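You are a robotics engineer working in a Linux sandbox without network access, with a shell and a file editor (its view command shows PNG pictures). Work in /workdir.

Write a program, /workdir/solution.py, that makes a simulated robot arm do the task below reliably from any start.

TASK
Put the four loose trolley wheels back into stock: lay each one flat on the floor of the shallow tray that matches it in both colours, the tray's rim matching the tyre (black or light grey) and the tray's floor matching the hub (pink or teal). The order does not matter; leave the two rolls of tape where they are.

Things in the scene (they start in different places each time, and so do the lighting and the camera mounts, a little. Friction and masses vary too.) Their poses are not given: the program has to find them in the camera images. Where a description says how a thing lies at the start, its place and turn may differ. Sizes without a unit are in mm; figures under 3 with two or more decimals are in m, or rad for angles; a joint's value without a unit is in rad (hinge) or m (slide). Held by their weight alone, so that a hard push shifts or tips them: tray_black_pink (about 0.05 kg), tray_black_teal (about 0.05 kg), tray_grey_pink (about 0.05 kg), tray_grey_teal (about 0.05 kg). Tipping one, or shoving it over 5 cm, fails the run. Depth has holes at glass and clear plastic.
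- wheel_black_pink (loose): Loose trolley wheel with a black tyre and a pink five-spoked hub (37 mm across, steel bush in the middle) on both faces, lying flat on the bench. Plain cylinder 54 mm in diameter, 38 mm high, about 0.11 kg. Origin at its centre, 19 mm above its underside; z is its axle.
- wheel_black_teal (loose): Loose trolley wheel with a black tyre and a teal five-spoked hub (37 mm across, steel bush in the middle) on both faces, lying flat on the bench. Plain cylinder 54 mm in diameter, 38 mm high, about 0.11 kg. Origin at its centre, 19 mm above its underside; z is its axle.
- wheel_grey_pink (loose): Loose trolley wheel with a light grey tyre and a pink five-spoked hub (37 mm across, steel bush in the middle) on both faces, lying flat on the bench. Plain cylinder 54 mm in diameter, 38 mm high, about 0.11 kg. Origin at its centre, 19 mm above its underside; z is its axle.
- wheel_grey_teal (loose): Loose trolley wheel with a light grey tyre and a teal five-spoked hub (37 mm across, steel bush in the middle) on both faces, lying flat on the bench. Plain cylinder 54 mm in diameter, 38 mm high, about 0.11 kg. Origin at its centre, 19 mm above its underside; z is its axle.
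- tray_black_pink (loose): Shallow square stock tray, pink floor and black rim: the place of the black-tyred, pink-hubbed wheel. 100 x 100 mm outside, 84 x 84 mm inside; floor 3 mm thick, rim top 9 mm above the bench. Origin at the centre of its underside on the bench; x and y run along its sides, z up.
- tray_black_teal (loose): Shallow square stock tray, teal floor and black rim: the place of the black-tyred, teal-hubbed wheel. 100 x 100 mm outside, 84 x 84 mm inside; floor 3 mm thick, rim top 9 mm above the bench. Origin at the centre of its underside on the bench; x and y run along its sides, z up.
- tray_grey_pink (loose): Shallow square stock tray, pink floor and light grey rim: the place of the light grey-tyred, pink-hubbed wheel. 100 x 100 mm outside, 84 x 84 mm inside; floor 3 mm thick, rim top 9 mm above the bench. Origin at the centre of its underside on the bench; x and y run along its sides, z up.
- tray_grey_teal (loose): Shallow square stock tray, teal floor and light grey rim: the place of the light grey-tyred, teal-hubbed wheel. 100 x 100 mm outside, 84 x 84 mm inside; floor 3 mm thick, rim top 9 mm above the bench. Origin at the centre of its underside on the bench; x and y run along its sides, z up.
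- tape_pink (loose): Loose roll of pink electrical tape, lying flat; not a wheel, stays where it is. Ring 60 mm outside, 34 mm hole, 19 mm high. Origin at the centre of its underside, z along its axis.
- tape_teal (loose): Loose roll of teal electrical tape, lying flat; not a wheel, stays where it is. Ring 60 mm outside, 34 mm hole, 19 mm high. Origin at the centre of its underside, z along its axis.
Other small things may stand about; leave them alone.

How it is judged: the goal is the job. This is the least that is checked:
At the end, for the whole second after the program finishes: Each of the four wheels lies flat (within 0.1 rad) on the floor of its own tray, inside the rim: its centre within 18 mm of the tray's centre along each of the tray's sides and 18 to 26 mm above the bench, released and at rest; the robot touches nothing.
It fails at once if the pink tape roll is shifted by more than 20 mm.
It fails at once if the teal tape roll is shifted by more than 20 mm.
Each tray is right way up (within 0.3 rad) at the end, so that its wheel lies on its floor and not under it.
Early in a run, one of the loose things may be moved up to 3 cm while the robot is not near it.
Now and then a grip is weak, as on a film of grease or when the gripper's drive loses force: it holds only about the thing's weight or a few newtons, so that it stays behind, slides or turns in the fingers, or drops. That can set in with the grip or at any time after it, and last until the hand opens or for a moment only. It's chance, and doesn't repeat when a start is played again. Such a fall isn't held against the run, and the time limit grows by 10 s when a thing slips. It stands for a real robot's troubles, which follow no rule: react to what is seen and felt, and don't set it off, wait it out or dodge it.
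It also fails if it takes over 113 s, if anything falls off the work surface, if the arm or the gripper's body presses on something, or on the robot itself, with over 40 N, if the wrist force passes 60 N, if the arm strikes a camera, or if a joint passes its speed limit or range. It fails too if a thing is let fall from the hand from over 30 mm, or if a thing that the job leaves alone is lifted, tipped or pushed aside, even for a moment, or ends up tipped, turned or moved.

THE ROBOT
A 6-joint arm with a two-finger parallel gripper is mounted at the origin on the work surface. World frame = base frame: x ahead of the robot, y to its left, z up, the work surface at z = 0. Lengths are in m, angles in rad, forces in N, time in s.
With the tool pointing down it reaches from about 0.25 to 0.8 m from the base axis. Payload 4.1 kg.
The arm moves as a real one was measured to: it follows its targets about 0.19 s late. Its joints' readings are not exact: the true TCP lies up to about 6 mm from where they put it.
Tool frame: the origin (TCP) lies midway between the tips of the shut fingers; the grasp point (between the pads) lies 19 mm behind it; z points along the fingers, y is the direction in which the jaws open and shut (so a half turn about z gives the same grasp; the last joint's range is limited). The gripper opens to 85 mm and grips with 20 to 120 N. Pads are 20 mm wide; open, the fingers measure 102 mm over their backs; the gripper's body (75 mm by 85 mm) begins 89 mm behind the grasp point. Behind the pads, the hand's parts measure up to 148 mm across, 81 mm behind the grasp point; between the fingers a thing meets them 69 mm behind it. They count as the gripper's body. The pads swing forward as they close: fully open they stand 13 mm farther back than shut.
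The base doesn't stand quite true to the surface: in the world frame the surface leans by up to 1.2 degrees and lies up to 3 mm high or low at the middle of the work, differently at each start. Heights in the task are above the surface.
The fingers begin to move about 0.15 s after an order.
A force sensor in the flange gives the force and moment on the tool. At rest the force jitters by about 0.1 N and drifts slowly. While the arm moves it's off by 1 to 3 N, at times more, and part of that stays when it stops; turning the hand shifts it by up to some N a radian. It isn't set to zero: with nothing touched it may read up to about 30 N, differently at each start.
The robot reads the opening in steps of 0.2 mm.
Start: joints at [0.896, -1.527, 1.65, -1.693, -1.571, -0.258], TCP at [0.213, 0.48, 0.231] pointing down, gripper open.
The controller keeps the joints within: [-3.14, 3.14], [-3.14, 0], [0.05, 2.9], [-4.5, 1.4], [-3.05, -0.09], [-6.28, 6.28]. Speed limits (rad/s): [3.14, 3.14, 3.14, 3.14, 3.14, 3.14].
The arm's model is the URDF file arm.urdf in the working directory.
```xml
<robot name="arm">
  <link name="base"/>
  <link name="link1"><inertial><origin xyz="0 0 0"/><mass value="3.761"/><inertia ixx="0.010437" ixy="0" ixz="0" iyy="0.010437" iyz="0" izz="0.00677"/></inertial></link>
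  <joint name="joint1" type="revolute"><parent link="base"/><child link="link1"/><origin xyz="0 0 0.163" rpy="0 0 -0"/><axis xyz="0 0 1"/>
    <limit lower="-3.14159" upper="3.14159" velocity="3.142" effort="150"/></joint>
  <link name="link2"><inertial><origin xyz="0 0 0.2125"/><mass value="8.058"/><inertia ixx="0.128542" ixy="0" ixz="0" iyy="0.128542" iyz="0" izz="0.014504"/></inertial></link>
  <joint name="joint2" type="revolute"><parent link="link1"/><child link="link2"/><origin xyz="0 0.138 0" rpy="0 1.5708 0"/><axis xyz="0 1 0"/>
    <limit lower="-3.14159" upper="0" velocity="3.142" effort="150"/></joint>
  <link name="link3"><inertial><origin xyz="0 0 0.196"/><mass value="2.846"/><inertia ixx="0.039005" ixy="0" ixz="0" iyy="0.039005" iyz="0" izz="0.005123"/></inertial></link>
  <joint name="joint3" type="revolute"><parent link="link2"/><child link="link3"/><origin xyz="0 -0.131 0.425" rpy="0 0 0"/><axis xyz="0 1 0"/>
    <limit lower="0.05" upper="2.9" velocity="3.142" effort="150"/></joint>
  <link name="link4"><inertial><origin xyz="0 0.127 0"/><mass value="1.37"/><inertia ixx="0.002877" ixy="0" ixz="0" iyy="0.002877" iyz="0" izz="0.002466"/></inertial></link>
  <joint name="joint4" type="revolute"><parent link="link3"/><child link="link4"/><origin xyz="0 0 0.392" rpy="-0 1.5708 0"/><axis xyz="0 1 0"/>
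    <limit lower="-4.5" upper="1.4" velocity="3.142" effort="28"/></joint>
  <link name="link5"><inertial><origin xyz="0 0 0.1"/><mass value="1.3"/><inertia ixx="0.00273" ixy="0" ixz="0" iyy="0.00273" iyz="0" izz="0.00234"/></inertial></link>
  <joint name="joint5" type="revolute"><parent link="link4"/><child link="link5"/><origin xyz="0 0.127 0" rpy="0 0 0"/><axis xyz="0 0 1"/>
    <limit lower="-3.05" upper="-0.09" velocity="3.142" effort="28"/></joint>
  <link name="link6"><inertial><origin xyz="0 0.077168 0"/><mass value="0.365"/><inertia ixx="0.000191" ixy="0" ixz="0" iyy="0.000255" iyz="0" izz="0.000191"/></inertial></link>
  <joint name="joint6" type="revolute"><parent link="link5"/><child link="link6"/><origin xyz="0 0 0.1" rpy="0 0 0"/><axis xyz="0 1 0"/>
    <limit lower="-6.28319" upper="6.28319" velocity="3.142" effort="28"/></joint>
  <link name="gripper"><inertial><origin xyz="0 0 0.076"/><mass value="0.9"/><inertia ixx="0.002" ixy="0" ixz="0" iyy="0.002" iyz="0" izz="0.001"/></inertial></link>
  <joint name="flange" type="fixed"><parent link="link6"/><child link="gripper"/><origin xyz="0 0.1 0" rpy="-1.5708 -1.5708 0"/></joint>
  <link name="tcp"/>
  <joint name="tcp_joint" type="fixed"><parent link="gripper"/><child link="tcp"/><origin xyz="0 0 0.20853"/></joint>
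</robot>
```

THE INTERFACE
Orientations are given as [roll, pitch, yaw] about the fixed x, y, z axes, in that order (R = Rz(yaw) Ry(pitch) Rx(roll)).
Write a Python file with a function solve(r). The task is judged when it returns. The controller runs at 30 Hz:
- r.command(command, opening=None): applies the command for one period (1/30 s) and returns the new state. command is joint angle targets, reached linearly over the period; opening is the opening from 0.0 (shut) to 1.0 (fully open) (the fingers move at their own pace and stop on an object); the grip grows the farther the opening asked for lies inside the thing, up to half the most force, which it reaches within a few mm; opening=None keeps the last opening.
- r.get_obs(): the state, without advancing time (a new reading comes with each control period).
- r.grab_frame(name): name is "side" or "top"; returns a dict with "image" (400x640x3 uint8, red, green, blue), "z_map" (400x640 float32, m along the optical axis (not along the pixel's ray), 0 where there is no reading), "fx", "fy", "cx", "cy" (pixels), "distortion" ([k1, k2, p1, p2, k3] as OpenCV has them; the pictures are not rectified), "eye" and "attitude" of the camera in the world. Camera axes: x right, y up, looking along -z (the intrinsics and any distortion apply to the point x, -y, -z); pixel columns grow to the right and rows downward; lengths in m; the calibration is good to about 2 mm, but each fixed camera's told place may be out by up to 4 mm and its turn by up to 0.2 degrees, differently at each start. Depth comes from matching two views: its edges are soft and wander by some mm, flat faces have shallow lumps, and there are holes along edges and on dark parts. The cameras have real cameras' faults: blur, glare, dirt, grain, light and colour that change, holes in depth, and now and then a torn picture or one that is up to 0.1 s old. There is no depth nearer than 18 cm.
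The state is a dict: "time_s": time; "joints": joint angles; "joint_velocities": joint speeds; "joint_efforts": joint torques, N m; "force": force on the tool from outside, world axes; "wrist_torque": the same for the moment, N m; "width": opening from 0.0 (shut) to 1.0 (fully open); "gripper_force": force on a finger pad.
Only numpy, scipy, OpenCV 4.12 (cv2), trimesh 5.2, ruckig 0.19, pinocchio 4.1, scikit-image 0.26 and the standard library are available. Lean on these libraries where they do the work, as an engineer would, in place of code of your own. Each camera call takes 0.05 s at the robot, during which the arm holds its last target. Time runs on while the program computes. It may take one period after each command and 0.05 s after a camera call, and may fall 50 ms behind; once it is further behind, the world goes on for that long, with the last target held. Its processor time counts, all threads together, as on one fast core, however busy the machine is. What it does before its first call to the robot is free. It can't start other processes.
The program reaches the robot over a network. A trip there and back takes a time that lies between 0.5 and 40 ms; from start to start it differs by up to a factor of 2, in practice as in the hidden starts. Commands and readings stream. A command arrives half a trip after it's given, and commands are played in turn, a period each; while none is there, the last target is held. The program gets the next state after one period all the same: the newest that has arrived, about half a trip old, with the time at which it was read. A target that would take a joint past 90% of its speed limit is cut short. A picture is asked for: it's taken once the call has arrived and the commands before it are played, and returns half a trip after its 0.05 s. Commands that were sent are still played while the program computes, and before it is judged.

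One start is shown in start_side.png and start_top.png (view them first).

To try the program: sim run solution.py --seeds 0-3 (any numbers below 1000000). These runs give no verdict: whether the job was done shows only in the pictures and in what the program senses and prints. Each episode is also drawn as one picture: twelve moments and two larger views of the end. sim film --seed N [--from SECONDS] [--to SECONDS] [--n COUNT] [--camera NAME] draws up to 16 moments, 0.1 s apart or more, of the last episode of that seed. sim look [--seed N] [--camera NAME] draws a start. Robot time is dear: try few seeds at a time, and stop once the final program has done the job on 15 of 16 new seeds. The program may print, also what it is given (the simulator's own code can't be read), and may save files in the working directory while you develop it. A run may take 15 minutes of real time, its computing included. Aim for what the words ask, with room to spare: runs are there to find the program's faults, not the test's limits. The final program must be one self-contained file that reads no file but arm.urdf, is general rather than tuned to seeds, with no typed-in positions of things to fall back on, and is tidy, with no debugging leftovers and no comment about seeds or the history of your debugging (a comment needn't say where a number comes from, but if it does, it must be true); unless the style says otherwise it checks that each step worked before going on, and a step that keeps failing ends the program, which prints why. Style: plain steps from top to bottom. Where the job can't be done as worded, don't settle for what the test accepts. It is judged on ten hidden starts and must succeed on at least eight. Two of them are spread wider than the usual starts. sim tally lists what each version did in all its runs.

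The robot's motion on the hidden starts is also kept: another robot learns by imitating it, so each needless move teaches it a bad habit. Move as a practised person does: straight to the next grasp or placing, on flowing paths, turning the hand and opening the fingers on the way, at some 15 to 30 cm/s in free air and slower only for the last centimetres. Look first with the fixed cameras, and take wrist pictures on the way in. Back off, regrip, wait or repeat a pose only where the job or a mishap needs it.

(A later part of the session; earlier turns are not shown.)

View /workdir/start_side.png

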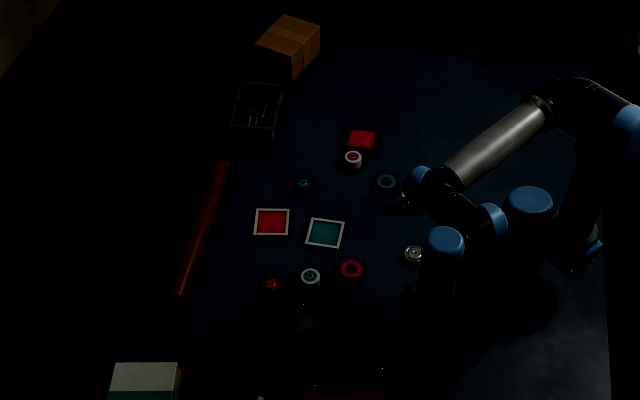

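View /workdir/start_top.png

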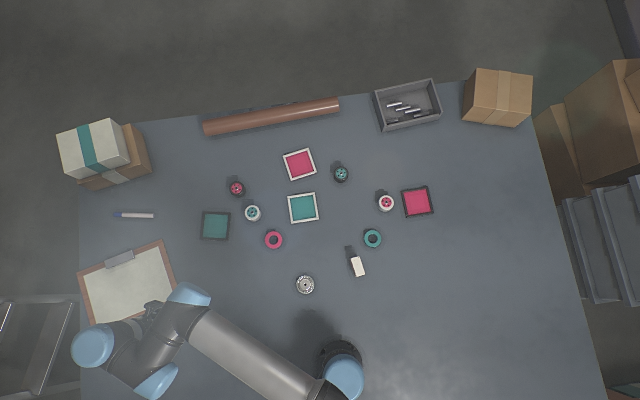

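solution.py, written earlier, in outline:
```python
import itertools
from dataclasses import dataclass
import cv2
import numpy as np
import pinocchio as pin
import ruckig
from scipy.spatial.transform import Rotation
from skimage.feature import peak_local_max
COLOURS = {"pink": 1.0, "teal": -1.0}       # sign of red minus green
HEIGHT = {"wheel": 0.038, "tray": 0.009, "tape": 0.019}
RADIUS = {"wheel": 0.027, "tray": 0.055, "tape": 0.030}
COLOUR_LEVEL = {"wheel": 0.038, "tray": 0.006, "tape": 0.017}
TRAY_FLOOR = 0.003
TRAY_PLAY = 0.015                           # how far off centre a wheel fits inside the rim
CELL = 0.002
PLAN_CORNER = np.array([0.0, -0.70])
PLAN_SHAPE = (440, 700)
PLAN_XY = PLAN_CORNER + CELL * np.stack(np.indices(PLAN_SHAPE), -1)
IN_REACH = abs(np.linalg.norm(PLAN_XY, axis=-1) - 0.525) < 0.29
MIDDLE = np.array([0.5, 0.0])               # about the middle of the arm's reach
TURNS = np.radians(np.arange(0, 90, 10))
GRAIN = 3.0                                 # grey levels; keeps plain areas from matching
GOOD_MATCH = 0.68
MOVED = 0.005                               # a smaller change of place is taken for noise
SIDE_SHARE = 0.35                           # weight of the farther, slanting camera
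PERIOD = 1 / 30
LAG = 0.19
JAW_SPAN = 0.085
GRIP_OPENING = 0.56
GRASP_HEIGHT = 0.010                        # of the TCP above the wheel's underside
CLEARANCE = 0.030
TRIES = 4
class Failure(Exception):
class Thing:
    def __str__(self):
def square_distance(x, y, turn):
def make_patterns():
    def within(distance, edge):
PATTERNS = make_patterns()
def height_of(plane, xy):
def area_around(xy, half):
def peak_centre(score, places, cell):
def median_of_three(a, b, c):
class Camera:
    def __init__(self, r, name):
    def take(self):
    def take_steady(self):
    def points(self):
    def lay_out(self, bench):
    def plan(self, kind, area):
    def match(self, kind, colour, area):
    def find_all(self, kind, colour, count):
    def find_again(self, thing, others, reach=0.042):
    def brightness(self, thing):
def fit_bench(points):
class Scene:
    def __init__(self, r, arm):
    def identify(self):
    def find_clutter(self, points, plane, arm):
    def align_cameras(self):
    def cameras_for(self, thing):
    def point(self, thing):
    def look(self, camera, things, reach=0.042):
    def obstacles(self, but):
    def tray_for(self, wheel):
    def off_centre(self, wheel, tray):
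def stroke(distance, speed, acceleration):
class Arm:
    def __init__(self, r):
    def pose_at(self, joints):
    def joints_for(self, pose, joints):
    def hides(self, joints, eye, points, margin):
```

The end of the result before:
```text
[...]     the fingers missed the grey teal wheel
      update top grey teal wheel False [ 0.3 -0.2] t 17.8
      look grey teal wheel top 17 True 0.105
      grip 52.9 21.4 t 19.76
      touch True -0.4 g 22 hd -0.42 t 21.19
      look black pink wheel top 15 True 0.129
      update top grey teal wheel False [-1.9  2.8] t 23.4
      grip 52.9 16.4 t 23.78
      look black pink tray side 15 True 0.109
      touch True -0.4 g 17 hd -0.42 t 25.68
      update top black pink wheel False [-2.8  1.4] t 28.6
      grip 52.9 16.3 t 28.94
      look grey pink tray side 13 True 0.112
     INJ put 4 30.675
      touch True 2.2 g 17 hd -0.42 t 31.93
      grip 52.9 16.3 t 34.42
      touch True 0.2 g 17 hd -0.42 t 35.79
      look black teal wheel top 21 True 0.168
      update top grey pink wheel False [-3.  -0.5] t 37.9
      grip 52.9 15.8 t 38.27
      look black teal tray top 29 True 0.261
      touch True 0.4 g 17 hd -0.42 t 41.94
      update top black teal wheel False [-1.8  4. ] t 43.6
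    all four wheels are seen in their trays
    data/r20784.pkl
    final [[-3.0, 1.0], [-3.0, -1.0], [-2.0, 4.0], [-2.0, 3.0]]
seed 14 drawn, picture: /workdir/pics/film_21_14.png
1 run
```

```bash
cd /workdir; grep -v '#DBG' dev.py > solution.py; python3 -m pyflakes solution.py 2>&1 | head; awk 'length>120{print FILENAME": "FNR": "length}' solution.py; sed -n '1,60p;195,700p' solution.py
```

```text
solution.py: 464: 125
solution.py: 620: 124
solution.py: 624: 121
"""Put four trolley wheels into the trays that match them in tyre and hub colour."""
import itertools
from collections import deque
from dataclasses import dataclass

import cv2
import numpy as np
import pinocchio as pin
import ruckig
from scipy.spatial.transform import Rotation
from skimage.feature import peak_local_max

cv2.setNumThreads(1)

# The things. Lengths are in m, heights above the bench.
COLOURS = {"pink": 1.0, "teal": -1.0}       # sign of red minus green
HEIGHT = {"wheel": 0.038, "tray": 0.009, "tape": 0.019}
RADIUS = {"wheel": 0.027, "tray": 0.055, "tape": 0.030}
COLOUR_LEVEL = {"wheel": 0.038, "tray": 0.006, "tape": 0.017}
TRAY_FLOOR = 0.003
TRAY_PLAY = 0.015                           # how far off centre a wheel fits inside the rim

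# The plan view of the bench: rows run along x, columns along y.
CELL = 0.002
PLAN_CORNER = np.array([0.0, -0.70])
PLAN_SHAPE = (450, 700)
PLAN_XY = PLAN_CORNER + CELL * np.stack(np.indices(PLAN_SHAPE), -1)
IN_REACH = abs(np.linalg.norm(PLAN_XY, axis=-1) - 0.54) < 0.30
MIDDLE = np.array([0.5, 0.0])               # about the middle of the arm's reach
TURNS = np.radians(np.arange(0, 90, 10))
GRAIN = 3.0                                 # grey levels; keeps plain areas from matching
GOOD_MATCH, SURE_MATCH = 0.72, 0.85
NOISE = {"top": 0.005, "side": 0.009}       # a smaller change of place is not taken for a move
SIDE_SHARE = 0.35                           # weight of the farther, slanting camera

# The motion.
PERIOD = 1 / 30
LAG = 6                                     # periods by which the arm trails its targets
JAW_SPAN = 0.085
GRIP = 0.617                                # light: a wheel that lands early gives way in the fingers
SQUEEZE = 0.5
GRASP_HEIGHT = 0.011                        # of the TCP above the wheel's underside
CLEARANCE = 0.030                           # kept above whatever the hand passes over
TOUCH_FORCE, STRIKE_FORCE = 6.0, 10.0       # N
TRIES = 4


class Failure(Exception):
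    """A step that keeps failing."""


@dataclass(eq=False)
class Thing:
    kind: str
    colour: str
    xy: np.ndarray
    turn: float = 0.0
    tone: str = ""
    seen: bool = True       # False from when the hand moves it until a camera finds it again
    bedded: bool = False    # it touched down at the height of a tray's floor
        """Brightness of a tyre or a rim against the bench around it."""
        area = area_around(thing.xy, 0.08)
        grey = self.plan(thing.kind, area).mean(-1)
        x, y = np.moveaxis(PLAN_XY[area] - thing.xy, -1, 0)
        if thing.kind == "wheel":
            outward = np.hypot(x, y) - 0.023
        else:
            outward = square_distance(x, y, thing.turn) - 0.046
        return np.median(grey[abs(outward) < 0.002]) / np.median(grey[abs(outward - 0.02) < 0.01])


def fit_bench(points):
    """The bench as the depth shows it: slope in x, slope in y, height at the middle."""
    points = points[(abs(points - np.r_[MIDDLE, 0]) < (0.28, 0.45, 0.035)).all(1)]
    terms = np.c_[points[:, :2] - MIDDLE, np.ones(len(points))]
    keep = np.ones(len(points), bool)
    for _ in range(4):
        plane = np.linalg.lstsq(terms[keep], points[keep, 2], rcond=None)[0]
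        error = points[:, 2] - terms @ plane
        keep = abs(error) < 2.5 * error[keep].std()
    return plane


class Scene:
    """What lies where, kept up to date from the two cameras."""

    def __init__(self, r, arm):
        self.side, self.top = Camera(r, "side"), Camera(r, "top")
        self.top.take_steady()
        points = self.top.points()
        depth_plane = fit_bench(points)
        # Depth gives the lean well, but its bias is larger than the bench's own offset.
        self.bench = np.r_[depth_plane[:2], np.clip(depth_plane[2] / 4, -0.003, 0.003)]
        self.top.lay_out(self.bench)
        self.side.lay_out(self.bench)
        self.things = self.identify()
        self.wheels = [t for t in self.things if t.kind == "wheel"]
        self.trays = [t for t in self.things if t.kind == "tray"]
        self.clutter = self.find_clutter(points, depth_plane, arm)
        self.shown_by_side = self.align_cameras()

    def identify(self):
        """Find the tapes, wheels and trays; of two in the same colour the darker is the black one."""
        things = []
        for kind, colour in itertools.product(HEIGHT, COLOURS):
            count = 1 if kind == "tape" else 2
            found = self.top.find_all(kind, colour, count)
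            if kind != "tape":
                if len(found) < count:
                    raise Failure(f"found {len(found)} of the two {colour} {kind}s")
                for thing, tone in zip(sorted(found, key=self.top.brightness), ("black", "grey")):
                    thing.tone = tone
            things += found
        return things

    def find_clutter(self, points, plane, arm):
        """Whatever else stands on the bench, as rows of x, y, radius, height."""
        height = points[:, 2] - height_of(plane, points[:, :2])
        keep = (height > 0.014) & (height < 0.25) & (abs(np.linalg.norm(points[:, :2], axis=1) - 0.53) < 0.36)
        points, height = points[keep], height[keep]
        keep = np.ones(len(points), bool)
        for thing in self.things:
            keep &= np.linalg.norm(points[:, :2] - thing.xy, axis=1) > RADIUS[thing.kind] + 0.012
        keep &= ~arm.hides(arm.joints, self.top.eye, points, 0.04)
        order = np.argsort(-height[keep])
        points, height = points[keep][order], height[keep][order]
        _, tallest = np.unique(np.round(points[:, :2] / 0.01), axis=0, return_index=True)
        return np.c_[points[tallest, :2], np.full(len(tallest), 0.006), height[tallest]]

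    def align_cameras(self):
        """Make both cameras report a blend of their calibrations; list what the side one shows."""
        gaps = {}
        for thing in self.wheels + self.trays:
            found = self.side.find_again(thing, self.things, 0.025, GOOD_MATCH)
            if found:
                gaps[thing] = found[0] - thing.xy
        if len(gaps) < 3:
            return []
        gap = np.median(list(gaps.values()), axis=0)
        self.top.shift, self.side.shift = SIDE_SHARE * gap, (SIDE_SHARE - 1) * gap
        for thing in self.things:
            thing.xy = thing.xy + self.top.shift
        self.clutter[:, :2] += self.top.shift
        return [thing for thing in gaps if np.linalg.norm(gaps[thing] - gap) < NOISE["side"] / 2]

    def cameras_for(self, thing):
        """The side camera cannot tell a hub from the tray floor behind it well enough."""
        in_tray = {t for w in self.wheels if (tray := self.tray_under(w)) for t in (w, tray)}
        return [self.top, self.side] if thing in self.shown_by_side and thing not in in_tray else [self.top]

    def point(self, thing):
        """The middle of the thing's top."""
        return np.r_[thing.xy, height_of(self.bench, thing.xy) + HEIGHT[thing.kind]]

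    def look(self, camera, things, reach=0.042, least=GOOD_MATCH):
        """Update the things from a new picture and return those found. A move counts when seen twice."""
        noise = NOISE[camera.name]
        camera.take()
        first = {t: camera.find_again(t, self.things, reach, least) for t in things}
        found = [t for t in first if first[t]]
        moved = [t for t in found if np.linalg.norm(first[t][0] - t.xy) > (noise if t.seen else TRAY_PLAY)]
        if moved:
            camera.take()
        for thing in moved:
            second = camera.find_again(thing, self.things, reach, least)
            if not second or np.linalg.norm(second[0] - first[thing][0]) > noise:
                found.remove(thing)
        for thing in found:
            if thing in moved or not thing.seen:
                (thing.xy, thing.turn), thing.seen = first[thing], True
        return found

    def obstacles(self, but):
        """Rows of x, y, radius, height for all but the given things."""
        rows = [[*t.xy, RADIUS[t.kind], HEIGHT[t.kind]] for t in self.things if t not in but]
        return np.vstack([rows, self.clutter])

    def tray_for(self, wheel):
        return next(t for t in self.trays if (t.tone, t.colour) == (wheel.tone, wheel.colour))

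    def floor_of(self, tray):
        return height_of(self.bench, tray.xy) + TRAY_FLOOR

    def tray_under(self, wheel):
        return next((t for t in self.trays if square_distance(*(wheel.xy - t.xy), t.turn) < 0.05), None)

    def stocked(self, wheel):
        """A wheel riding on the rim leans inward, so its hub looks some mm nearer the centre."""
        tray = self.tray_for(wheel)
        return square_distance(*(wheel.xy - tray.xy), tray.turn) < TRAY_PLAY - (0.001 if wheel.bedded else 0.005)


# ------------------------------------------------------------------ moving

def stroke(distance, speed, acceleration):
    """The share of a smooth rest-to-rest move that is done after each period."""
    move, trajectory = ruckig.InputParameter(1), ruckig.Trajectory(1)
    distance = max(abs(distance), 1e-4)
    move.target_position = [distance]
    move.max_velocity, move.max_acceleration, move.max_jerk = [speed], [acceleration], [8 * acceleration]
    ruckig.Ruckig(1).calculate(move, trajectory)
    times = np.linspace(0, trajectory.duration, int(np.ceil(trajectory.duration / PERIOD)) + 1)[1:]
    return np.array([trajectory.at_time(t)[0][0] for t in times]) / distance


class Arm:
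    """The arm with its hand pointing down. A pose is x, y, z of the TCP and the jaws' heading.

    Strokes are laid over one another on `path`, the poses still to be sent, so that they blend.
    """

    def __init__(self, r):
        self.r = r
        self.model = pin.buildModelFromUrdf("arm.urdf")
        self.data = self.model.createData()
        self.tcp = self.model.getFrameId("tcp")
        self.state = r.get_obs()
        self.joints = np.array(self.state["joints"])
        self.home = self.pose = self.pose_at(self.joints)
        self.path = np.empty((0, 4))
        self.opening = 1.0
        self.recent_forces = deque([self.state["force"][2]], maxlen=9)

    def pose_at(self, joints):
        pin.framesForwardKinematics(self.model, self.data, joints)
        hand = self.data.oMf[self.tcp]
        return np.r_[hand.translation, np.arctan2(hand.rotation[1, 1], hand.rotation[0, 1])]

    def joints_for(self, pose, joints):
        """Inverse kinematics by Newton's method from nearby joint angles."""
        c, s = np.cos(pose[3]), np.sin(pose[3])
        goal = pin.SE3(np.array([[-s, c, 0], [c, s, 0], [0, 0, -1]]), pose[:3].copy())
        for _ in range(30):
            pin.framesForwardKinematics(self.model, self.data, joints)
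            error = pin.log6(self.data.oMf[self.tcp].actInv(goal)).vector
            if np.linalg.norm(error) < 1e-5:
                return joints
            step = np.linalg.solve(pin.computeFrameJacobian(self.model, self.data, joints, self.tcp), error)
            joints = joints + step / max(1, abs(step).max() / 0.4)
        raise Failure(f"the arm cannot reach {pose[:3].round(3)}")

    def hides(self, joints, eye, points, margin):
        """Whether the arm, taken as a string of balls, comes between the eye and each point."""
        pin.framesForwardKinematics(self.model, self.data, joints)
        knots = np.array([link.translation for link in self.data.oMi][2:] + [self.data.oMf[self.tcp].translation])
        balls = np.linspace(knots[:-1], knots[1:], 7).reshape(-1, 3) - eye
        sights = (points - eye) / np.linalg.norm(points - eye, axis=1, keepdims=True)
        misses = (balls ** 2).sum(1) - (sights @ balls.T) ** 2
        return misses.min(1) < (0.06 + margin) ** 2

    @property
    def goal(self):
        return self.path[-1] if len(self.path) else self.pose

    def add(self, change, shares, start=0):
        """Lay a stroke over the path, beginning `start` periods from now."""
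        start = max(start, 0)
        missing = max(start + len(shares) - len(self.path), 0)
        self.path = np.vstack([self.path, np.tile(self.goal, (missing, 1))])
        done = np.r_[np.zeros(start), shares, np.ones(len(self.path) - start - len(shares))]
        self.path += np.outer(done, change)

    def step(self):
        """Send the next pose of the path, or hold the last one."""
        if len(self.path):
            self.pose, self.path = self.path[0], self.path[1:]
        self.joints = self.joints_for(self.pose, self.joints)
        self.state = self.r.command(self.joints, self.opening)
        self.recent_forces.append(self.state["force"][2])

    def feeler(self, force):
        """A test of whether the hand is pushed up by this much more than it has been just now."""
        rest = np.median(self.recent_forces)
        return lambda: self.state["force"][2] - rest > force

    def play(self, leave=0, until=lambda: False):
        """Follow the path to `leave` periods before its end; False if `until` cut it short."""
        while len(self.path) > leave:
            self.step()
            if until():
                return False
        return True

    def wait(self, seconds, until=lambda: False):
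        for _ in range(round(seconds / PERIOD)):
            self.step()
            if until():
                return True
        return False

    @property
    def width(self):
        return self.state["width"] * JAW_SPAN

    @property
    def gripping(self):
        return self.state["gripper_force"] > 10

    @property
    def empty(self):
        """The pads feel nothing and have closed as far as the grip asks."""
        return self.state["gripper_force"] < 4 and self.width < GRIP * JAW_SPAN + 0.0006

    def stop(self):
        """Stop sinking at once, and let any other motion die away."""
        steps = np.diff(np.vstack([self.pose, self.path[:8]]), axis=0)
        steps[:, 2] = np.maximum(steps[:, 2], 0)
        self.pose = np.r_[self.pose[:2], max(self.pose[2], self.pose_at(self.state["joints"])[2]), self.pose[3]]
        self.path = self.pose + np.cumsum(steps * np.linspace(1, 0, len(steps))[:, None], axis=0)

    def grip(self):
        """Wait for the closing fingers to bear on something or to meet nothing."""
        self.wait(0.7, until=lambda: self.gripping or self.empty)
        self.wait(0.1, until=lambda: self.gripping)

    def release(self):
        """Wait for the opening fingers to come clear of a wheel."""
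        if not self.wait(1.5, until=lambda: self.width > 2 * RADIUS["wheel"] + 0.002):
            raise Failure("the fingers do not open")


def free_heading(obstacles, xy, heading):
    """The jaws' heading at xy that needs the least turn and keeps the open hand clear."""
    x, y, radius, height = obstacles[obstacles[:, 3] > HEIGHT["tray"]].T
    headings = heading + np.radians(np.arange(-180, 181, 5))
    headings = headings[abs(headings) < np.pi]
    c, s = np.cos(headings)[:, None], np.sin(headings)[:, None]
    along = abs(c * (x - xy[0]) + s * (y - xy[1])) - np.interp(height, (0.04, 0.10), (0.053, 0.075))
    across = abs(c * (y - xy[1]) - s * (x - xy[0])) - np.interp(height, (0.04, 0.10), (0.013, 0.040))
    room = (np.hypot(np.maximum(along, 0), np.maximum(across, 0)) + np.minimum(np.maximum(along, across), 0) - radius).min(1)
    return headings[(abs(headings - heading) + 100 * np.maximum(0.018 - room, 0)).argmin()]


def tallest_between(obstacles, a, b):
    """Height of the tallest thing that the hand passes over on the line from a to b."""
    share = np.clip((obstacles[:, :2] - a) @ (b - a) / max((b - a) @ (b - a), 1e-9), 0, 1)
    gap = np.linalg.norm(obstacles[:, :2] - a - np.outer(share, b - a), axis=1) - obstacles[:, 2]
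    return obstacles[gap < 0.07, 3].max(initial=0.015)


def add_crossing(arm, xy, heading, start=0):
    """Add a level, straight stroke to xy that turns the hand on the way."""
    change = np.r_[xy - arm.goal[:2], 0, heading - arm.goal[3]]
    shares = stroke(max(np.linalg.norm(change[:2]), 0.2 * abs(change[3])), 0.28, 0.9)
    arm.add(change, shares, start)


def add_travel(arm, xy, heading, level):
    """Add a move to xy at the given height, rising out of the things before it gathers speed."""
    rise = level - arm.goal[2]
    if rise > 0:
        shares = stroke(rise, 0.22, 1.2)
        arm.add([0, 0, rise, 0], shares)
        add_crossing(arm, xy, heading, np.searchsorted(shares * rise, rise - 0.02) - 3)
    else:
        add_crossing(arm, xy, heading)
        sink = stroke(rise, np.clip(-rise / (len(arm.path) * PERIOD), 0.03, 0.2), 0.9)
        arm.add([0, 0, rise, 0], sink)


def add_descent(arm, z):
    """Add a descent to z that rounds off the end of the travel."""
    drop = arm.goal[2] - z
    shares = stroke(drop, 0.14, 0.7)
    arm.add([0, 0, -drop, 0], shares, len(arm.path) - np.searchsorted(shares * drop, min(0.02, drop / 2)) - 1)


# ------------------------------------------------------------------ the steps

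def in_view(arm, scene, joints, camera, things):
    """Those of the things that the camera shows with the arm at the given joint angles."""
    return [t for t in things if camera in scene.cameras_for(t)
            and not arm.hides(joints, camera.eye, scene.point(t)[None], 0.8 * RADIUS[t.kind])[0]]


def glance(arm, scene, camera, wanted=None, but=None):
    """Update the wanted thing and all else that the camera shows just now."""
    things = [t for t in scene.things if t not in (wanted, but)]
    things = in_view(arm, scene, arm.state["joints"], camera, things)
    return scene.look(camera, things + ([wanted] if wanted else []))


def last_clear_view(arm, scene, thing):
    """The camera that shows the thing latest on the path, and how many periods are left by then."""
    joints = arm.joints
    for left in [*range(11, len(arm.path), 2), len(arm.path)]:
        joints = arm.joints_for(arm.path[max(len(arm.path) - left - LAG + 1, 0)], joints)
        for camera in scene.cameras_for(thing):
            if in_view(arm, scene, joints, camera, [thing]):
                return camera, left
    return None, len(arm.path)


def head_for(arm, scene, thing, carried=None):
    """Travel toward the thing and check its place on the way in; returns whether it was seen.

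    The last part of the travel is left on the path. It ends early if a carried wheel is lost.
    """
    def lost():
        return carried is not None and arm.empty

    def aim(heading):
        return free_heading(scene.obstacles(but=[thing, carried]), thing.xy, heading)

    tallest = tallest_between(scene.obstacles(but=[carried]), arm.pose[:2], thing.xy)
    ground = max(height_of(scene.bench, xy) for xy in (arm.pose[:2], thing.xy))
    add_travel(arm, thing.xy, aim(arm.pose[3]), ground + tallest + CLEARANCE + (GRASP_HEIGHT if carried else 0))
    camera, left = last_clear_view(arm, scene, thing)
    if not arm.play(left, until=lost) or camera is None:
        return False
    seen = thing in glance(arm, scene, camera, wanted=thing, but=carried)
    heading = aim(arm.goal[3])
    if np.linalg.norm(thing.xy - arm.goal[:2]) > 0.001 or abs(heading - arm.goal[3]) > 0.01:
        add_crossing(arm, thing.xy, heading)
    return seen


def pick(arm, scene, wheel):
    """Grip the wheel across its tyre; returns whether it is in the fingers."""
    seen = head_for(arm, scene, wheel)
    z = height_of(scene.bench, wheel.xy) + GRASP_HEIGHT + (TRAY_FLOOR if scene.tray_under(wheel) else 0)
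    if seen:
        add_descent(arm, z)
    else:  # Pass the wheel's top slowly, in case it is no longer where it was.
        add_descent(arm, z + 0.022)
        arm.add([0, 0, -0.022, 0], stroke(0.022, 0.025, 0.3), len(arm.path) - 3)
    wheel.seen = wheel.bedded = False
    if not arm.play(until=arm.feeler(STRIKE_FORCE)):
        arm.stop()
        print(f"a finger struck something at the {wheel}")
        return False

    arm.opening = GRIP
    arm.step()
    glance(arm, scene, scene.top, but=wheel)
    arm.grip()
    if not arm.gripping and not arm.empty:
        print(f"the grip on the {wheel} feels weak: gripping again")
        arm.opening = 0.8
        arm.release()
        arm.opening = GRIP
        arm.grip()
    if arm.empty or arm.width > 2 * RADIUS["wheel"] + 0.004:
        print(f"the fingers missed the {wheel}")
        return False
    return True


def carry(arm, scene, wheel, tray):
    """Bring the wheel down toward the tray's floor; returns False if it is lost on the way."""
    for _ in range(TRIES):
        head_for(arm, scene, tray, carried=wheel)
        if not arm.empty:
            add_descent(arm, scene.floor_of(tray) + GRASP_HEIGHT + 0.004)
            if arm.play(5, until=lambda: arm.empty):
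                return True

        # Squeeze to make sure that the wheel is gone before the hand is opened in the air.
        wheel.xy = arm.pose_at(arm.state["joints"])[:2]
        arm.stop()
        arm.opening = SQUEEZE
        if arm.wait(0.5, until=lambda: arm.width < 0.047):
            print(f"the {wheel} slipped from the fingers")
            return False
        arm.opening = GRIP
    raise Failure(f"the grip on the {wheel} keeps failing")


def set_down(arm, scene, wheel, tray):
    """Lower the wheel by feel until it bears on the tray, and let go."""
    arm.add([0, 0, -0.012, 0], np.linspace(0, 1, 32), len(arm.path) - 4)
    touched = not arm.play(until=arm.feeler(TOUCH_FORCE))
    arm.stop()
    early = arm.pose[2] - GRASP_HEIGHT - scene.floor_of(tray)
    wheel.xy, wheel.bedded = arm.pose[:2].copy(), touched and early < 0.003
    arm.opening = 1.0
    arm.step()
    glance(arm, scene, scene.top, but=wheel)
    arm.release()


def withdraw(arm, scene, things, margin):
    """Lift the hand, and move it no farther aside than the top camera needs to see the things."""
    points = np.array([scene.point(t) for t in things])
    here, heading = arm.pose[:2], arm.pose[3]
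    offsets = [d * np.array([np.cos(a), np.sin(a)]) for d in np.arange(0, 0.7, 0.04) for a in np.radians(range(0, 360, 30))]
    for xy in here + offsets:
        if 0.30 < np.linalg.norm(xy) < 0.72 and xy[0] > 0.28:
            level = max(tallest_between(scene.obstacles(but=[]), here, xy) + CLEARANCE + 0.015, 0.10)
            if not arm.hides(arm.joints_for(np.r_[xy, level, heading], arm.joints), scene.top.eye, points, margin).any():
                break
    else:
        xy, level = arm.home[:2], arm.home[2]
    add_travel(arm, xy, heading, level)
    arm.play()
    arm.wait(LAG * PERIOD)


def find_wheels(arm, scene, wheels, nearest):
    """Get the hand out of the way and find wheels that it has moved, searching ever wider."""
    for reach in (nearest, 0.15, 0.6):
        if wheels := [w for w in wheels if not w.seen]:
            withdraw(arm, scene, wheels, reach)
            glance(arm, scene, scene.top)
        for _ in range(2):
            if wheels := [w for w in wheels if not w.seen]:
                scene.look(scene.top, wheels, reach)
    for wheel in wheels:
        if not wheel.seen:
            raise Failure(f"the {wheel} is not lying flat anywhere in sight")


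def recover(arm, scene, wheel):
    """Open the hand and find a wheel that was missed or dropped, from here if it shows clearly."""
    arm.opening = 1.0
    arm.play()
    if arm.pose[2] > height_of(scene.bench, arm.pose[:2]) + HEIGHT["wheel"]:
        for camera in scene.cameras_for(wheel):
            if scene.look(camera, [wheel], 0.07, SURE_MATCH):
                return
    find_wheels(arm, scene, [wheel], 0.06)


def survey(r, arm):
    """Find everything; if something does not show, swing the arm farther aside and look again."""
    try:
        return Scene(r, arm)
    except Failure as failure:
        print(f"{failure}: looking again")
    add_crossing(arm, Rotation.from_euler("z", 0.35).apply(arm.pose[:3])[:2], arm.pose[3])
    arm.play()
    arm.wait(2 * LAG * PERIOD)
    return Scene(r, arm)


def next_wheel(arm, scene):
    """The first wheel of the shortest round through those still to do, or None."""
    def length(order):
        stops = [arm.pose[:2]] + [xy for w in order for xy in (w.xy, scene.tray_for(w).xy)]
        blocked = any(scene.tray_under(w) is scene.tray_for(order[0]) for w in order[1:])
        return blocked, np.linalg.norm(np.diff(stops, axis=0), axis=1).sum()

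    to_do = [w for w in scene.wheels if not scene.stocked(w)]
    return min(itertools.permutations(to_do), key=length)[0] if to_do else None


def stock_wheels(r):
    arm = Arm(r)
    scene = survey(r, arm)
    tries = dict.fromkeys(scene.wheels, 0)
    while wheel := next_wheel(arm, scene):
        tries[wheel] += 1
        if tries[wheel] > TRIES:
            raise Failure(f"the {wheel} is not in its tray after {TRIES} tries")
        tray = scene.tray_for(wheel)
        if pick(arm, scene, wheel) and carry(arm, scene, wheel, tray):
            set_down(arm, scene, wheel, tray)
        else:
            recover(arm, scene, wheel)
        if not next_wheel(arm, scene):
            find_wheels(arm, scene, scene.wheels, 0.035)
    print("all four wheels are seen in their trays")


def solve(r):
    try:
```

```bash
cd /workdir; python3 - <<'E'
s=open("solution.py").read()
def rep(a,b):
    global s
    assert s.count(a)==1,(s.count(a),a); s=s.replace(a,b)
rep('''        if arm.wait(0.5, until=lambda: arm.width < 0.047):
''','''        arm.wait(0.8, until=lambda: arm.gripping or arm.width < 0.050)
        if arm.empty and arm.width < 0.051:
''')
rep('''bears on the tray, and let go."""''','''bears on the tray, and let go; returns whether it was felt to."""''')
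rep('''    glance(arm, scene, scene.top, but=wheel)
    arm.release()

''','''    glance(arm, scene, scene.top, but=wheel)
    arm.release()
    if not touched:
        print(f"the {wheel} was not felt to touch its tray")
    return touched

''')
rep('''        if pick(arm, scene, wheel) and carry(arm, scene, wheel, tray):
            set_down(arm, scene, wheel, tray)
        else:
''','''        if not (pick(arm, scene, wheel) and carry(arm, scene, wheel, tray) and set_down(arm, scene, wheel, tray)):
''')
rep('''    print("all four wheels are seen in their trays")
''','''    for wheel in scene.wheels:
        distance = np.linalg.norm(wheel.xy - scene.tray_for(wheel).xy)
        print(f"the {wheel} is seen in its tray, {1000 * distance:.0f} mm from the centre")
''')
rep('''def stock_wheels(r):
''','''def stock_wheels(r):
    """Look, then pick, carry and set down one wheel after another until all are seen in place."""
''')
rep('''    room = (np.hypot(np.maximum(along, 0), np.maximum(across, 0)) + np.minimum(np.maximum(along, across), 0) - radius).min(1)
''','''    gaps = np.hypot(np.maximum(along, 0), np.maximum(across, 0)) + np.minimum(np.maximum(along, across), 0)
    room = (gaps - radius).min(1)
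''')
rep('''    offsets = [d * np.array([np.cos(a), np.sin(a)]) for d in np.arange(0, 0.7, 0.04) for a in np.radians(range(0, 360, 30))]
    for xy in here + offsets:
''','''    for distance, angle in itertools.product(np.arange(0, 0.7, 0.04), np.radians(range(0, 360, 30))):
        xy = here + distance * np.array([np.cos(angle), np.sin(angle)])
''')
rep('''            if not arm.hides(arm.joints_for(np.r_[xy, level, heading], arm.joints), scene.top.eye, points, margin).any():
''','''            joints = arm.joints_for(np.r_[xy, level, heading], arm.joints)
            if not arm.hides(joints, scene.top.eye, points, margin).any():
''')
rep('"""The side camera cannot tell a hub from the tray floor behind it well enough."""','"""The cameras to trust for the thing; from the side, a hub blends with the tray floor behind it."""')
rep('"""A wheel riding on the rim leans inward, so its hub looks some mm nearer the centre."""','"""Whether it lies inside its tray. One riding on the rim leans inward and looks some mm nearer."""')
rep('''SQUEEZE = 0.5
''','''SQUEEZE = 0.5                               # well inside a wheel, to feel whether one is there
''')
rep("# light: a wheel that","# a light grip: a wheel that")
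open("solution.py","w").write(s)
E
awk 'length>120' solution.py
python3 - <<'E'
# offline: IK from far-away seeds, as used when choosing where to withdraw to
from solution import *
class R:
    def get_obs(s): return dict(joints=[0.896,-1.527,1.65,-1.693,-1.571,-0.258],force=[0,0,0])
a=Arm(R()); rng=np.random.default_rng(0); bad=0
for _ in range(3000):
    r,t=rng.uniform(.33,.8),rng.uniform(-1,1); h=rng.uniform(-2.5,2); p=np.r_[r*np.cos(t),r*np.sin(t),.01,h]
    q=a.joints
    for u in np.linspace(0,1,12): 
        m=a.pose+(p-a.pose)*u; m[:2]*=max(1,.3/np.linalg.norm(m[:2])); q=a.joints_for(m,q)
    d,an=rng.uniform(0,.7),rng.uniform(0,7); xy=p[:2]+d*np.array([np.cos(an),np.sin(an)])
    if .3<np.linalg.norm(xy)<.72 and xy[0]>.28:
        try: q2=a.joints_for(np.r_[xy,.1,h],q); bad+= not(.05<q2[2]<2.9 and abs(q2[4]+1.57)<.01)
        except Failure: bad+=1
print("bad",bad)
E
sim run solution.py --seeds 1000-1007 | grep -v drawn
```

```text
bad 0
seed 1000: ran (27.18 s, 0.53 s of it while the program computed)
  peaks (forces smoothed over 0.04 s; joint_speed as a share of its limit): {'wrist_N': 15.37, 'joint_speed': 0.2}
  printed:
    the black pink wheel is seen in its tray, 3 mm from the centre
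    the grey pink wheel is seen in its tray, 3 mm from the centre
    the black teal wheel is seen in its tray, 2 mm from the centre
    the grey teal wheel is seen in its tray, 4 mm from the centre
seed 1001: ran (27.56 s, 0.51 s of it while the program computed)
  peaks (forces smoothed over 0.04 s; joint_speed as a share of its limit): {'wrist_N': 16.31, 'joint_speed': 0.28}
  printed:
    the grey pink wheel is seen in its tray, 2 mm from the centre
    the black pink wheel is seen in its tray, 4 mm from the centre
    the black teal wheel is seen in its tray, 3 mm from the centre
    the grey teal wheel is seen in its tray, 3 mm from the centre
seed 1002: ran (23.46 s, 0.51 s of it while the program computed)
  peaks (forces smoothed over 0.04 s; joint_speed as a share of its limit): {'wrist_N': 13.47, 'joint_speed': 0.24}
  printed:
    the black pink wheel is seen in its tray, 3 mm from the centre
    the grey pink wheel is seen in its tray, 3 mm from the centre
    the black teal wheel is seen in its tray, 3 mm from the centre
    the grey teal wheel is seen in its tray, 3 mm from the centre
seed 1003: ran (28.36 s, 0.54 s of it while the program computed)
  peaks (forces smoothed over 0.04 s; joint_speed as a share of its limit): {'wrist_N': 18.09, 'joint_speed': 0.21}
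  printed:
    the grey pink wheel is seen in its tray, 2 mm from the centre
    the black pink wheel is seen in its tray, 1 mm from the centre
    the grey teal wheel is seen in its tray, 1 mm from the centre
    the black teal wheel is seen in its tray, 2 mm from the centre
seed 1004: ran (25.5 s, 0.47 s of it while the program computed)
  peaks (forces smoothed over 0.04 s; joint_speed as a share of its limit): {'wrist_N': 17.39, 'joint_speed': 0.21}
  printed:
    the grey pink wheel is seen in its tray, 2 mm from the centre
    the black pink wheel is seen in its tray, 2 mm from the centre
    the grey teal wheel is seen in its tray, 3 mm from the centre
    the black teal wheel is seen in its tray, 3 mm from the centre
seed 1005: ran (24.22 s, 0.47 s of it while the program computed)
  peaks (forces smoothed over 0.04 s; joint_speed as a share of its limit): {'wrist_N': 15.65, 'joint_speed': 0.22}
  printed:
    the black pink wheel is seen in its tray, 2 mm from the centre
    the grey pink wheel is seen in its tray, 5 mm from the centre
    the grey teal wheel is seen in its tray, 5 mm from the centre
    the black teal wheel is seen in its tray, 5 mm from the centre
seed 1006: ran (25.44 s, 0.74 s of it while the program computed)
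  peaks (forces smoothed over 0.04 s; joint_speed as a share of its limit): {'wrist_N': 20.34, 'joint_speed': 0.25}
  printed:
    the black pink wheel is seen in its tray, 1 mm from the centre
    the grey pink wheel is seen in its tray, 2 mm from the centre
    the black teal wheel is seen in its tray, 2 mm from the centre
    the grey teal wheel is seen in its tray, 1 mm from the centre
seed 1007: ran (27.84 s, 0.46 s of it while the program computed)
  peaks (forces smoothed over 0.04 s; joint_speed as a share of its limit): {'wrist_N': 17.23, 'joint_speed': 0.27}
  printed:
    the grey pink wheel is seen in its tray, 6 mm from the centre
    the black pink wheel is seen in its tray, 2 mm from the centre
    the grey teal wheel is seen in its tray, 2 mm from the centre
    the black teal wheel is seen in its tray, 4 mm from the centre
8 run
```

```bash
cd /workdir; sim run solution.py --seeds 1008-1015 | grep -v drawn; sim tally; python3 - <<'E'
import cv2,glob,numpy as np
L=[cv2.imread(sorted(glob.glob(f"pics/film_*_{s}.png"))[-1]) for s in range(1000,1016)]
L=[cv2.resize(l[-450:][130:350,130:490],None,fx=1.35,fy=1.35,interpolation=cv2.INTER_CUBIC) for l in L]
cv2.imwrite("a.png",np.vstack([np.hstack(L[i:i+4]) for i in range(0,16,4)]))
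E
```

View /workdir/a.png

```text
seed 1008: ran (25.86 s, 0.56 s of it while the program computed)
  peaks (forces smoothed over 0.04 s; joint_speed as a share of its limit): {'wrist_N': 15.01, 'joint_speed': 0.26}
  printed:
    the grey pink wheel is seen in its tray, 5 mm from the centre
    the black pink wheel is seen in its tray, 4 mm from the centre
    the black teal wheel is seen in its tray, 5 mm from the centre
    the grey teal wheel is seen in its tray, 4 mm from the centre
seed 1009: ran (29.57 s, 0.45 s of it while the program computed)
  peaks (forces smoothed over 0.04 s; joint_speed as a share of its limit): {'wrist_N': 16.48, 'joint_speed': 0.29}
  printed:
    the black pink wheel is seen in its tray, 3 mm from the centre
    the grey pink wheel is seen in its tray, 2 mm from the centre
    the grey teal wheel is seen in its tray, 2 mm from the centre
    the black teal wheel is seen in its tray, 3 mm from the centre
seed 1010: ran (26.82 s, 0.47 s of it while the program computed)
  peaks (forces smoothed over 0.04 s; joint_speed as a share of its limit): {'wrist_N': 22.11, 'joint_speed': 0.3}
  printed:
    the grey pink wheel is seen in its tray, 2 mm from the centre
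    the black pink wheel is seen in its tray, 5 mm from the centre
    the black teal wheel is seen in its tray, 1 mm from the centre
    the grey teal wheel is seen in its tray, 5 mm from the centre
seed 1011: ran (27.03 s, 0.53 s of it while the program computed)
  peaks (forces smoothed over 0.04 s; joint_speed as a share of its limit): {'wrist_N': 17.66, 'joint_speed': 0.22}
  printed:
    the black pink wheel is seen in its tray, 1 mm from the centre
    the grey pink wheel is seen in its tray, 2 mm from the centre
    the black teal wheel is seen in its tray, 2 mm from the centre
    the grey teal wheel is seen in its tray, 1 mm from the centre
seed 1012: ran (26.32 s, 0.63 s of it while the program computed)
  peaks (forces smoothed over 0.04 s; joint_speed as a share of its limit): {'wrist_N': 12.41, 'joint_speed': 0.23}
  printed:
    the grey pink wheel is seen in its tray, 3 mm from the centre
    the black pink wheel is seen in its tray, 1 mm from the centre
    the black teal wheel is seen in its tray, 1 mm from the centre
    the grey teal wheel is seen in its tray, 3 mm from the centre
seed 1013: ran (27.92 s, 0.55 s of it while the program computed)
  peaks (forces smoothed over 0.04 s; joint_speed as a share of its limit): {'wrist_N': 18.56, 'joint_speed': 0.26}
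  printed:
    the grey pink wheel is seen in its tray, 4 mm from the centre
    the black pink wheel is seen in its tray, 1 mm from the centre
    the grey teal wheel is seen in its tray, 2 mm from the centre
    the black teal wheel is seen in its tray, 3 mm from the centre
seed 1014: ran (27.58 s, 0.43 s of it while the program computed)
  peaks (forces smoothed over 0.04 s; joint_speed as a share of its limit): {'wrist_N': 16.35, 'joint_speed': 0.22}
  printed:
    the black pink wheel is seen in its tray, 5 mm from the centre
    the grey pink wheel is seen in its tray, 4 mm from the centre
    the black teal wheel is seen in its tray, 4 mm from the centre
    the grey teal wheel is seen in its tray, 4 mm from the centre
seed 1015: ran (26.79 s, 0.54 s of it while the program computed)
  peaks (forces smoothed over 0.04 s; joint_speed as a share of its limit): {'wrist_N': 16.24, 'joint_speed': 0.21}
  printed:
    the black pink wheel is seen in its tray, 4 mm from the centre
    the grey pink wheel is seen in its tray, 6 mm from the centre
    the black teal wheel is seen in its tray, 7 mm from the centre
    the grey teal wheel is seen in its tray, 6 mm from the centre
8 run
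version 1, grab.py: 4 runs, on seeds 0-3; peak wrist force 0 N, highest fall 0 mm, largest shift of a thing to be left alone 0 mm
version 2, exp.py: 1 runs, on seeds 1; peak wrist force 0 N, highest fall 0 mm, largest shift of a thing to be left alone 0 mm
version 3, e1.py: 1 runs, on seeds 1; peak wrist force 49 N, highest fall 0 mm, largest shift of a thing to be left alone 0 mm
version 4, e1.py: 4 runs, on seeds 0-3; peak wrist force 19 N, highest fall 0 mm, largest shift of a thing to be left alone 0 mm
version 5, e2.py: 2 runs, on seeds 4-5; peak wrist force 43 N, highest fall 46 mm, largest shift of a thing to be left alone 0 mm
version 6, e1.py: 8 runs, on seeds 6-13; peak wrist force 22 N, highest fall 0 mm, largest shift of a thing to be left alone 0 mm
version 7, e2.py: 1 runs, on seeds 14; peak wrist force 30 N, highest fall 0 mm, largest shift of a thing to be left alone 0 mm
version 8, solution.py as it stands: 16 runs, on seeds 1000-1015; peak wrist force 22 N, highest fall 0 mm, largest shift of a thing to be left alone 0 mm
```

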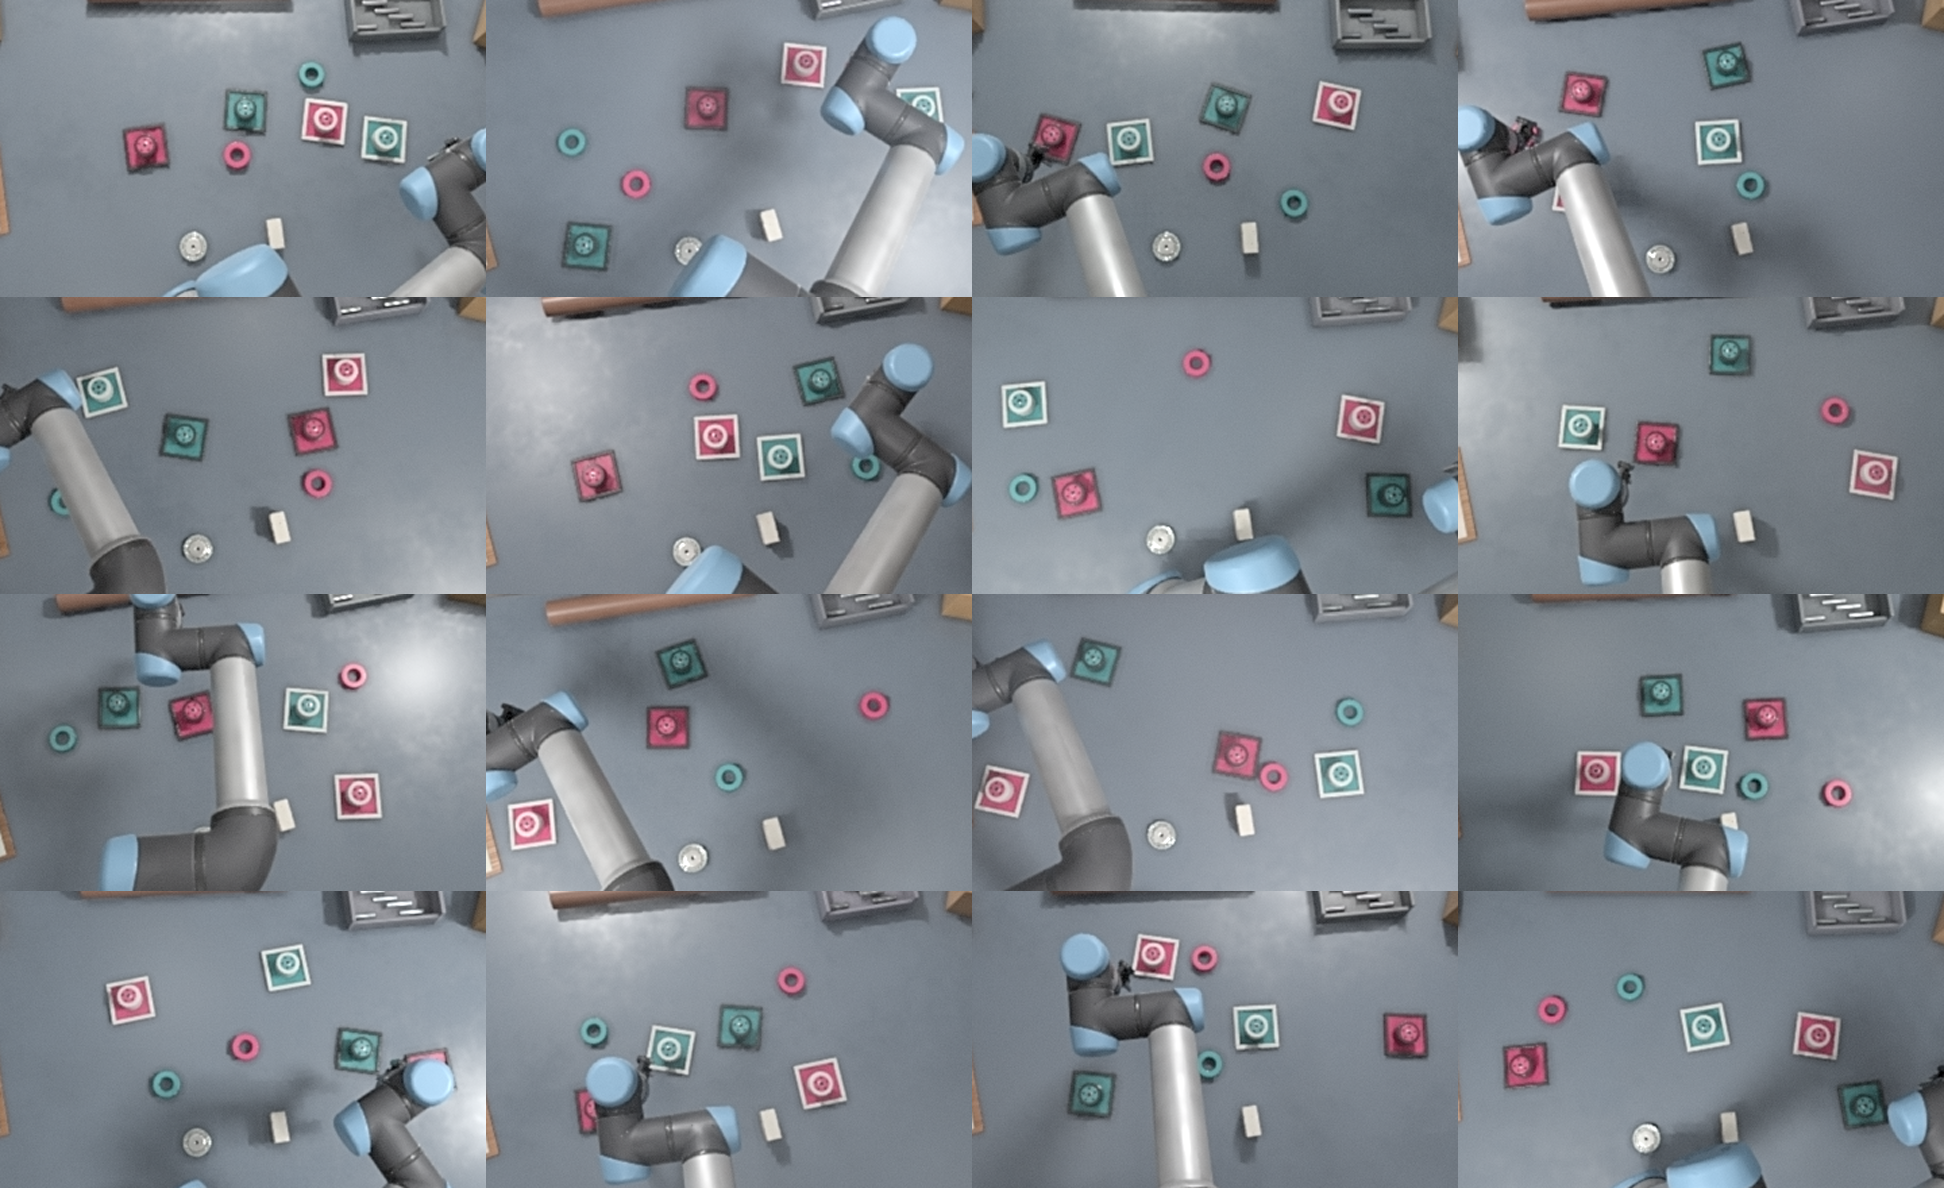

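```bash
cd /workdir; python3 - <<'E'
import cv2,glob,numpy as np
L=[cv2.imread(sorted(glob.glob(f"pics/film_*_{s}.png"))[-1]) for s in (1001,1003,1009,1012,1013,1008)]
L=[cv2.resize(l[-450:][60:440,720:1100],None,fx=1.6,fy=1.6,interpolation=cv2.INTER_CUBIC) for l in L]
cv2.imwrite("a.png",np.vstack([np.hstack(L[i:i+3]) for i in (0,3)]))
E
mkdir -p dev_files; mv dev.py e1.py e2.py exp.py grab.py p1.py pl.py t?.py v?.py *.txt b.png c.png dev_files/; grep -n "print\|DBG\|seed" solution.py
```

View /workdir/a.png

```text
565:        print(f"a finger struck something at the {wheel}")
573:        print(f"the grip on the {wheel} feels weak: gripping again")
579:        print(f"the fingers missed the {wheel}")
599:            print(f"the {wheel} slipped from the fingers")
617:        print(f"the {wheel} was not felt to touch its tray")
669:        print(f"{failure}: looking again")
703:        print(f"the {wheel} is seen in its tray, {1000 * distance:.0f} mm from the centre")
710:        print(f"stopped: {failure}")
```

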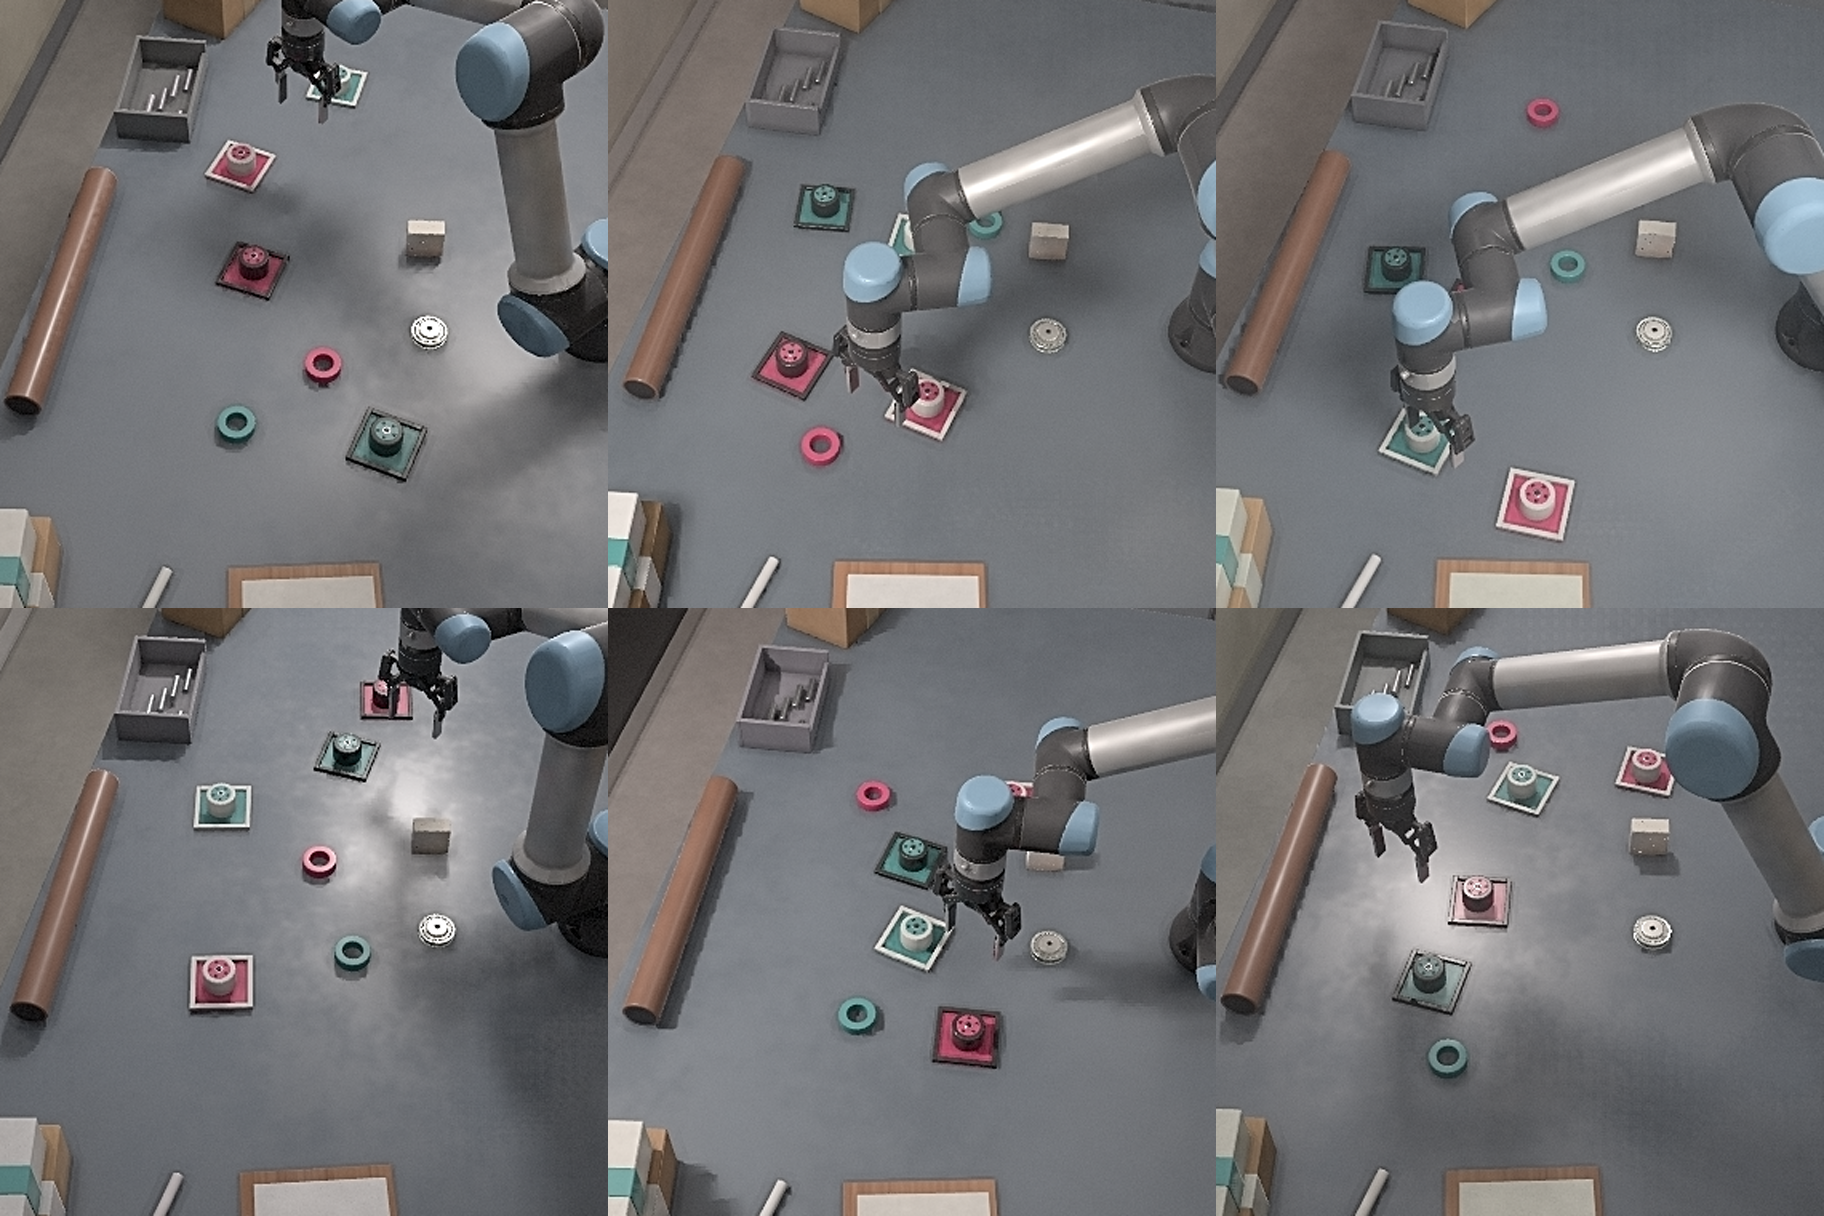

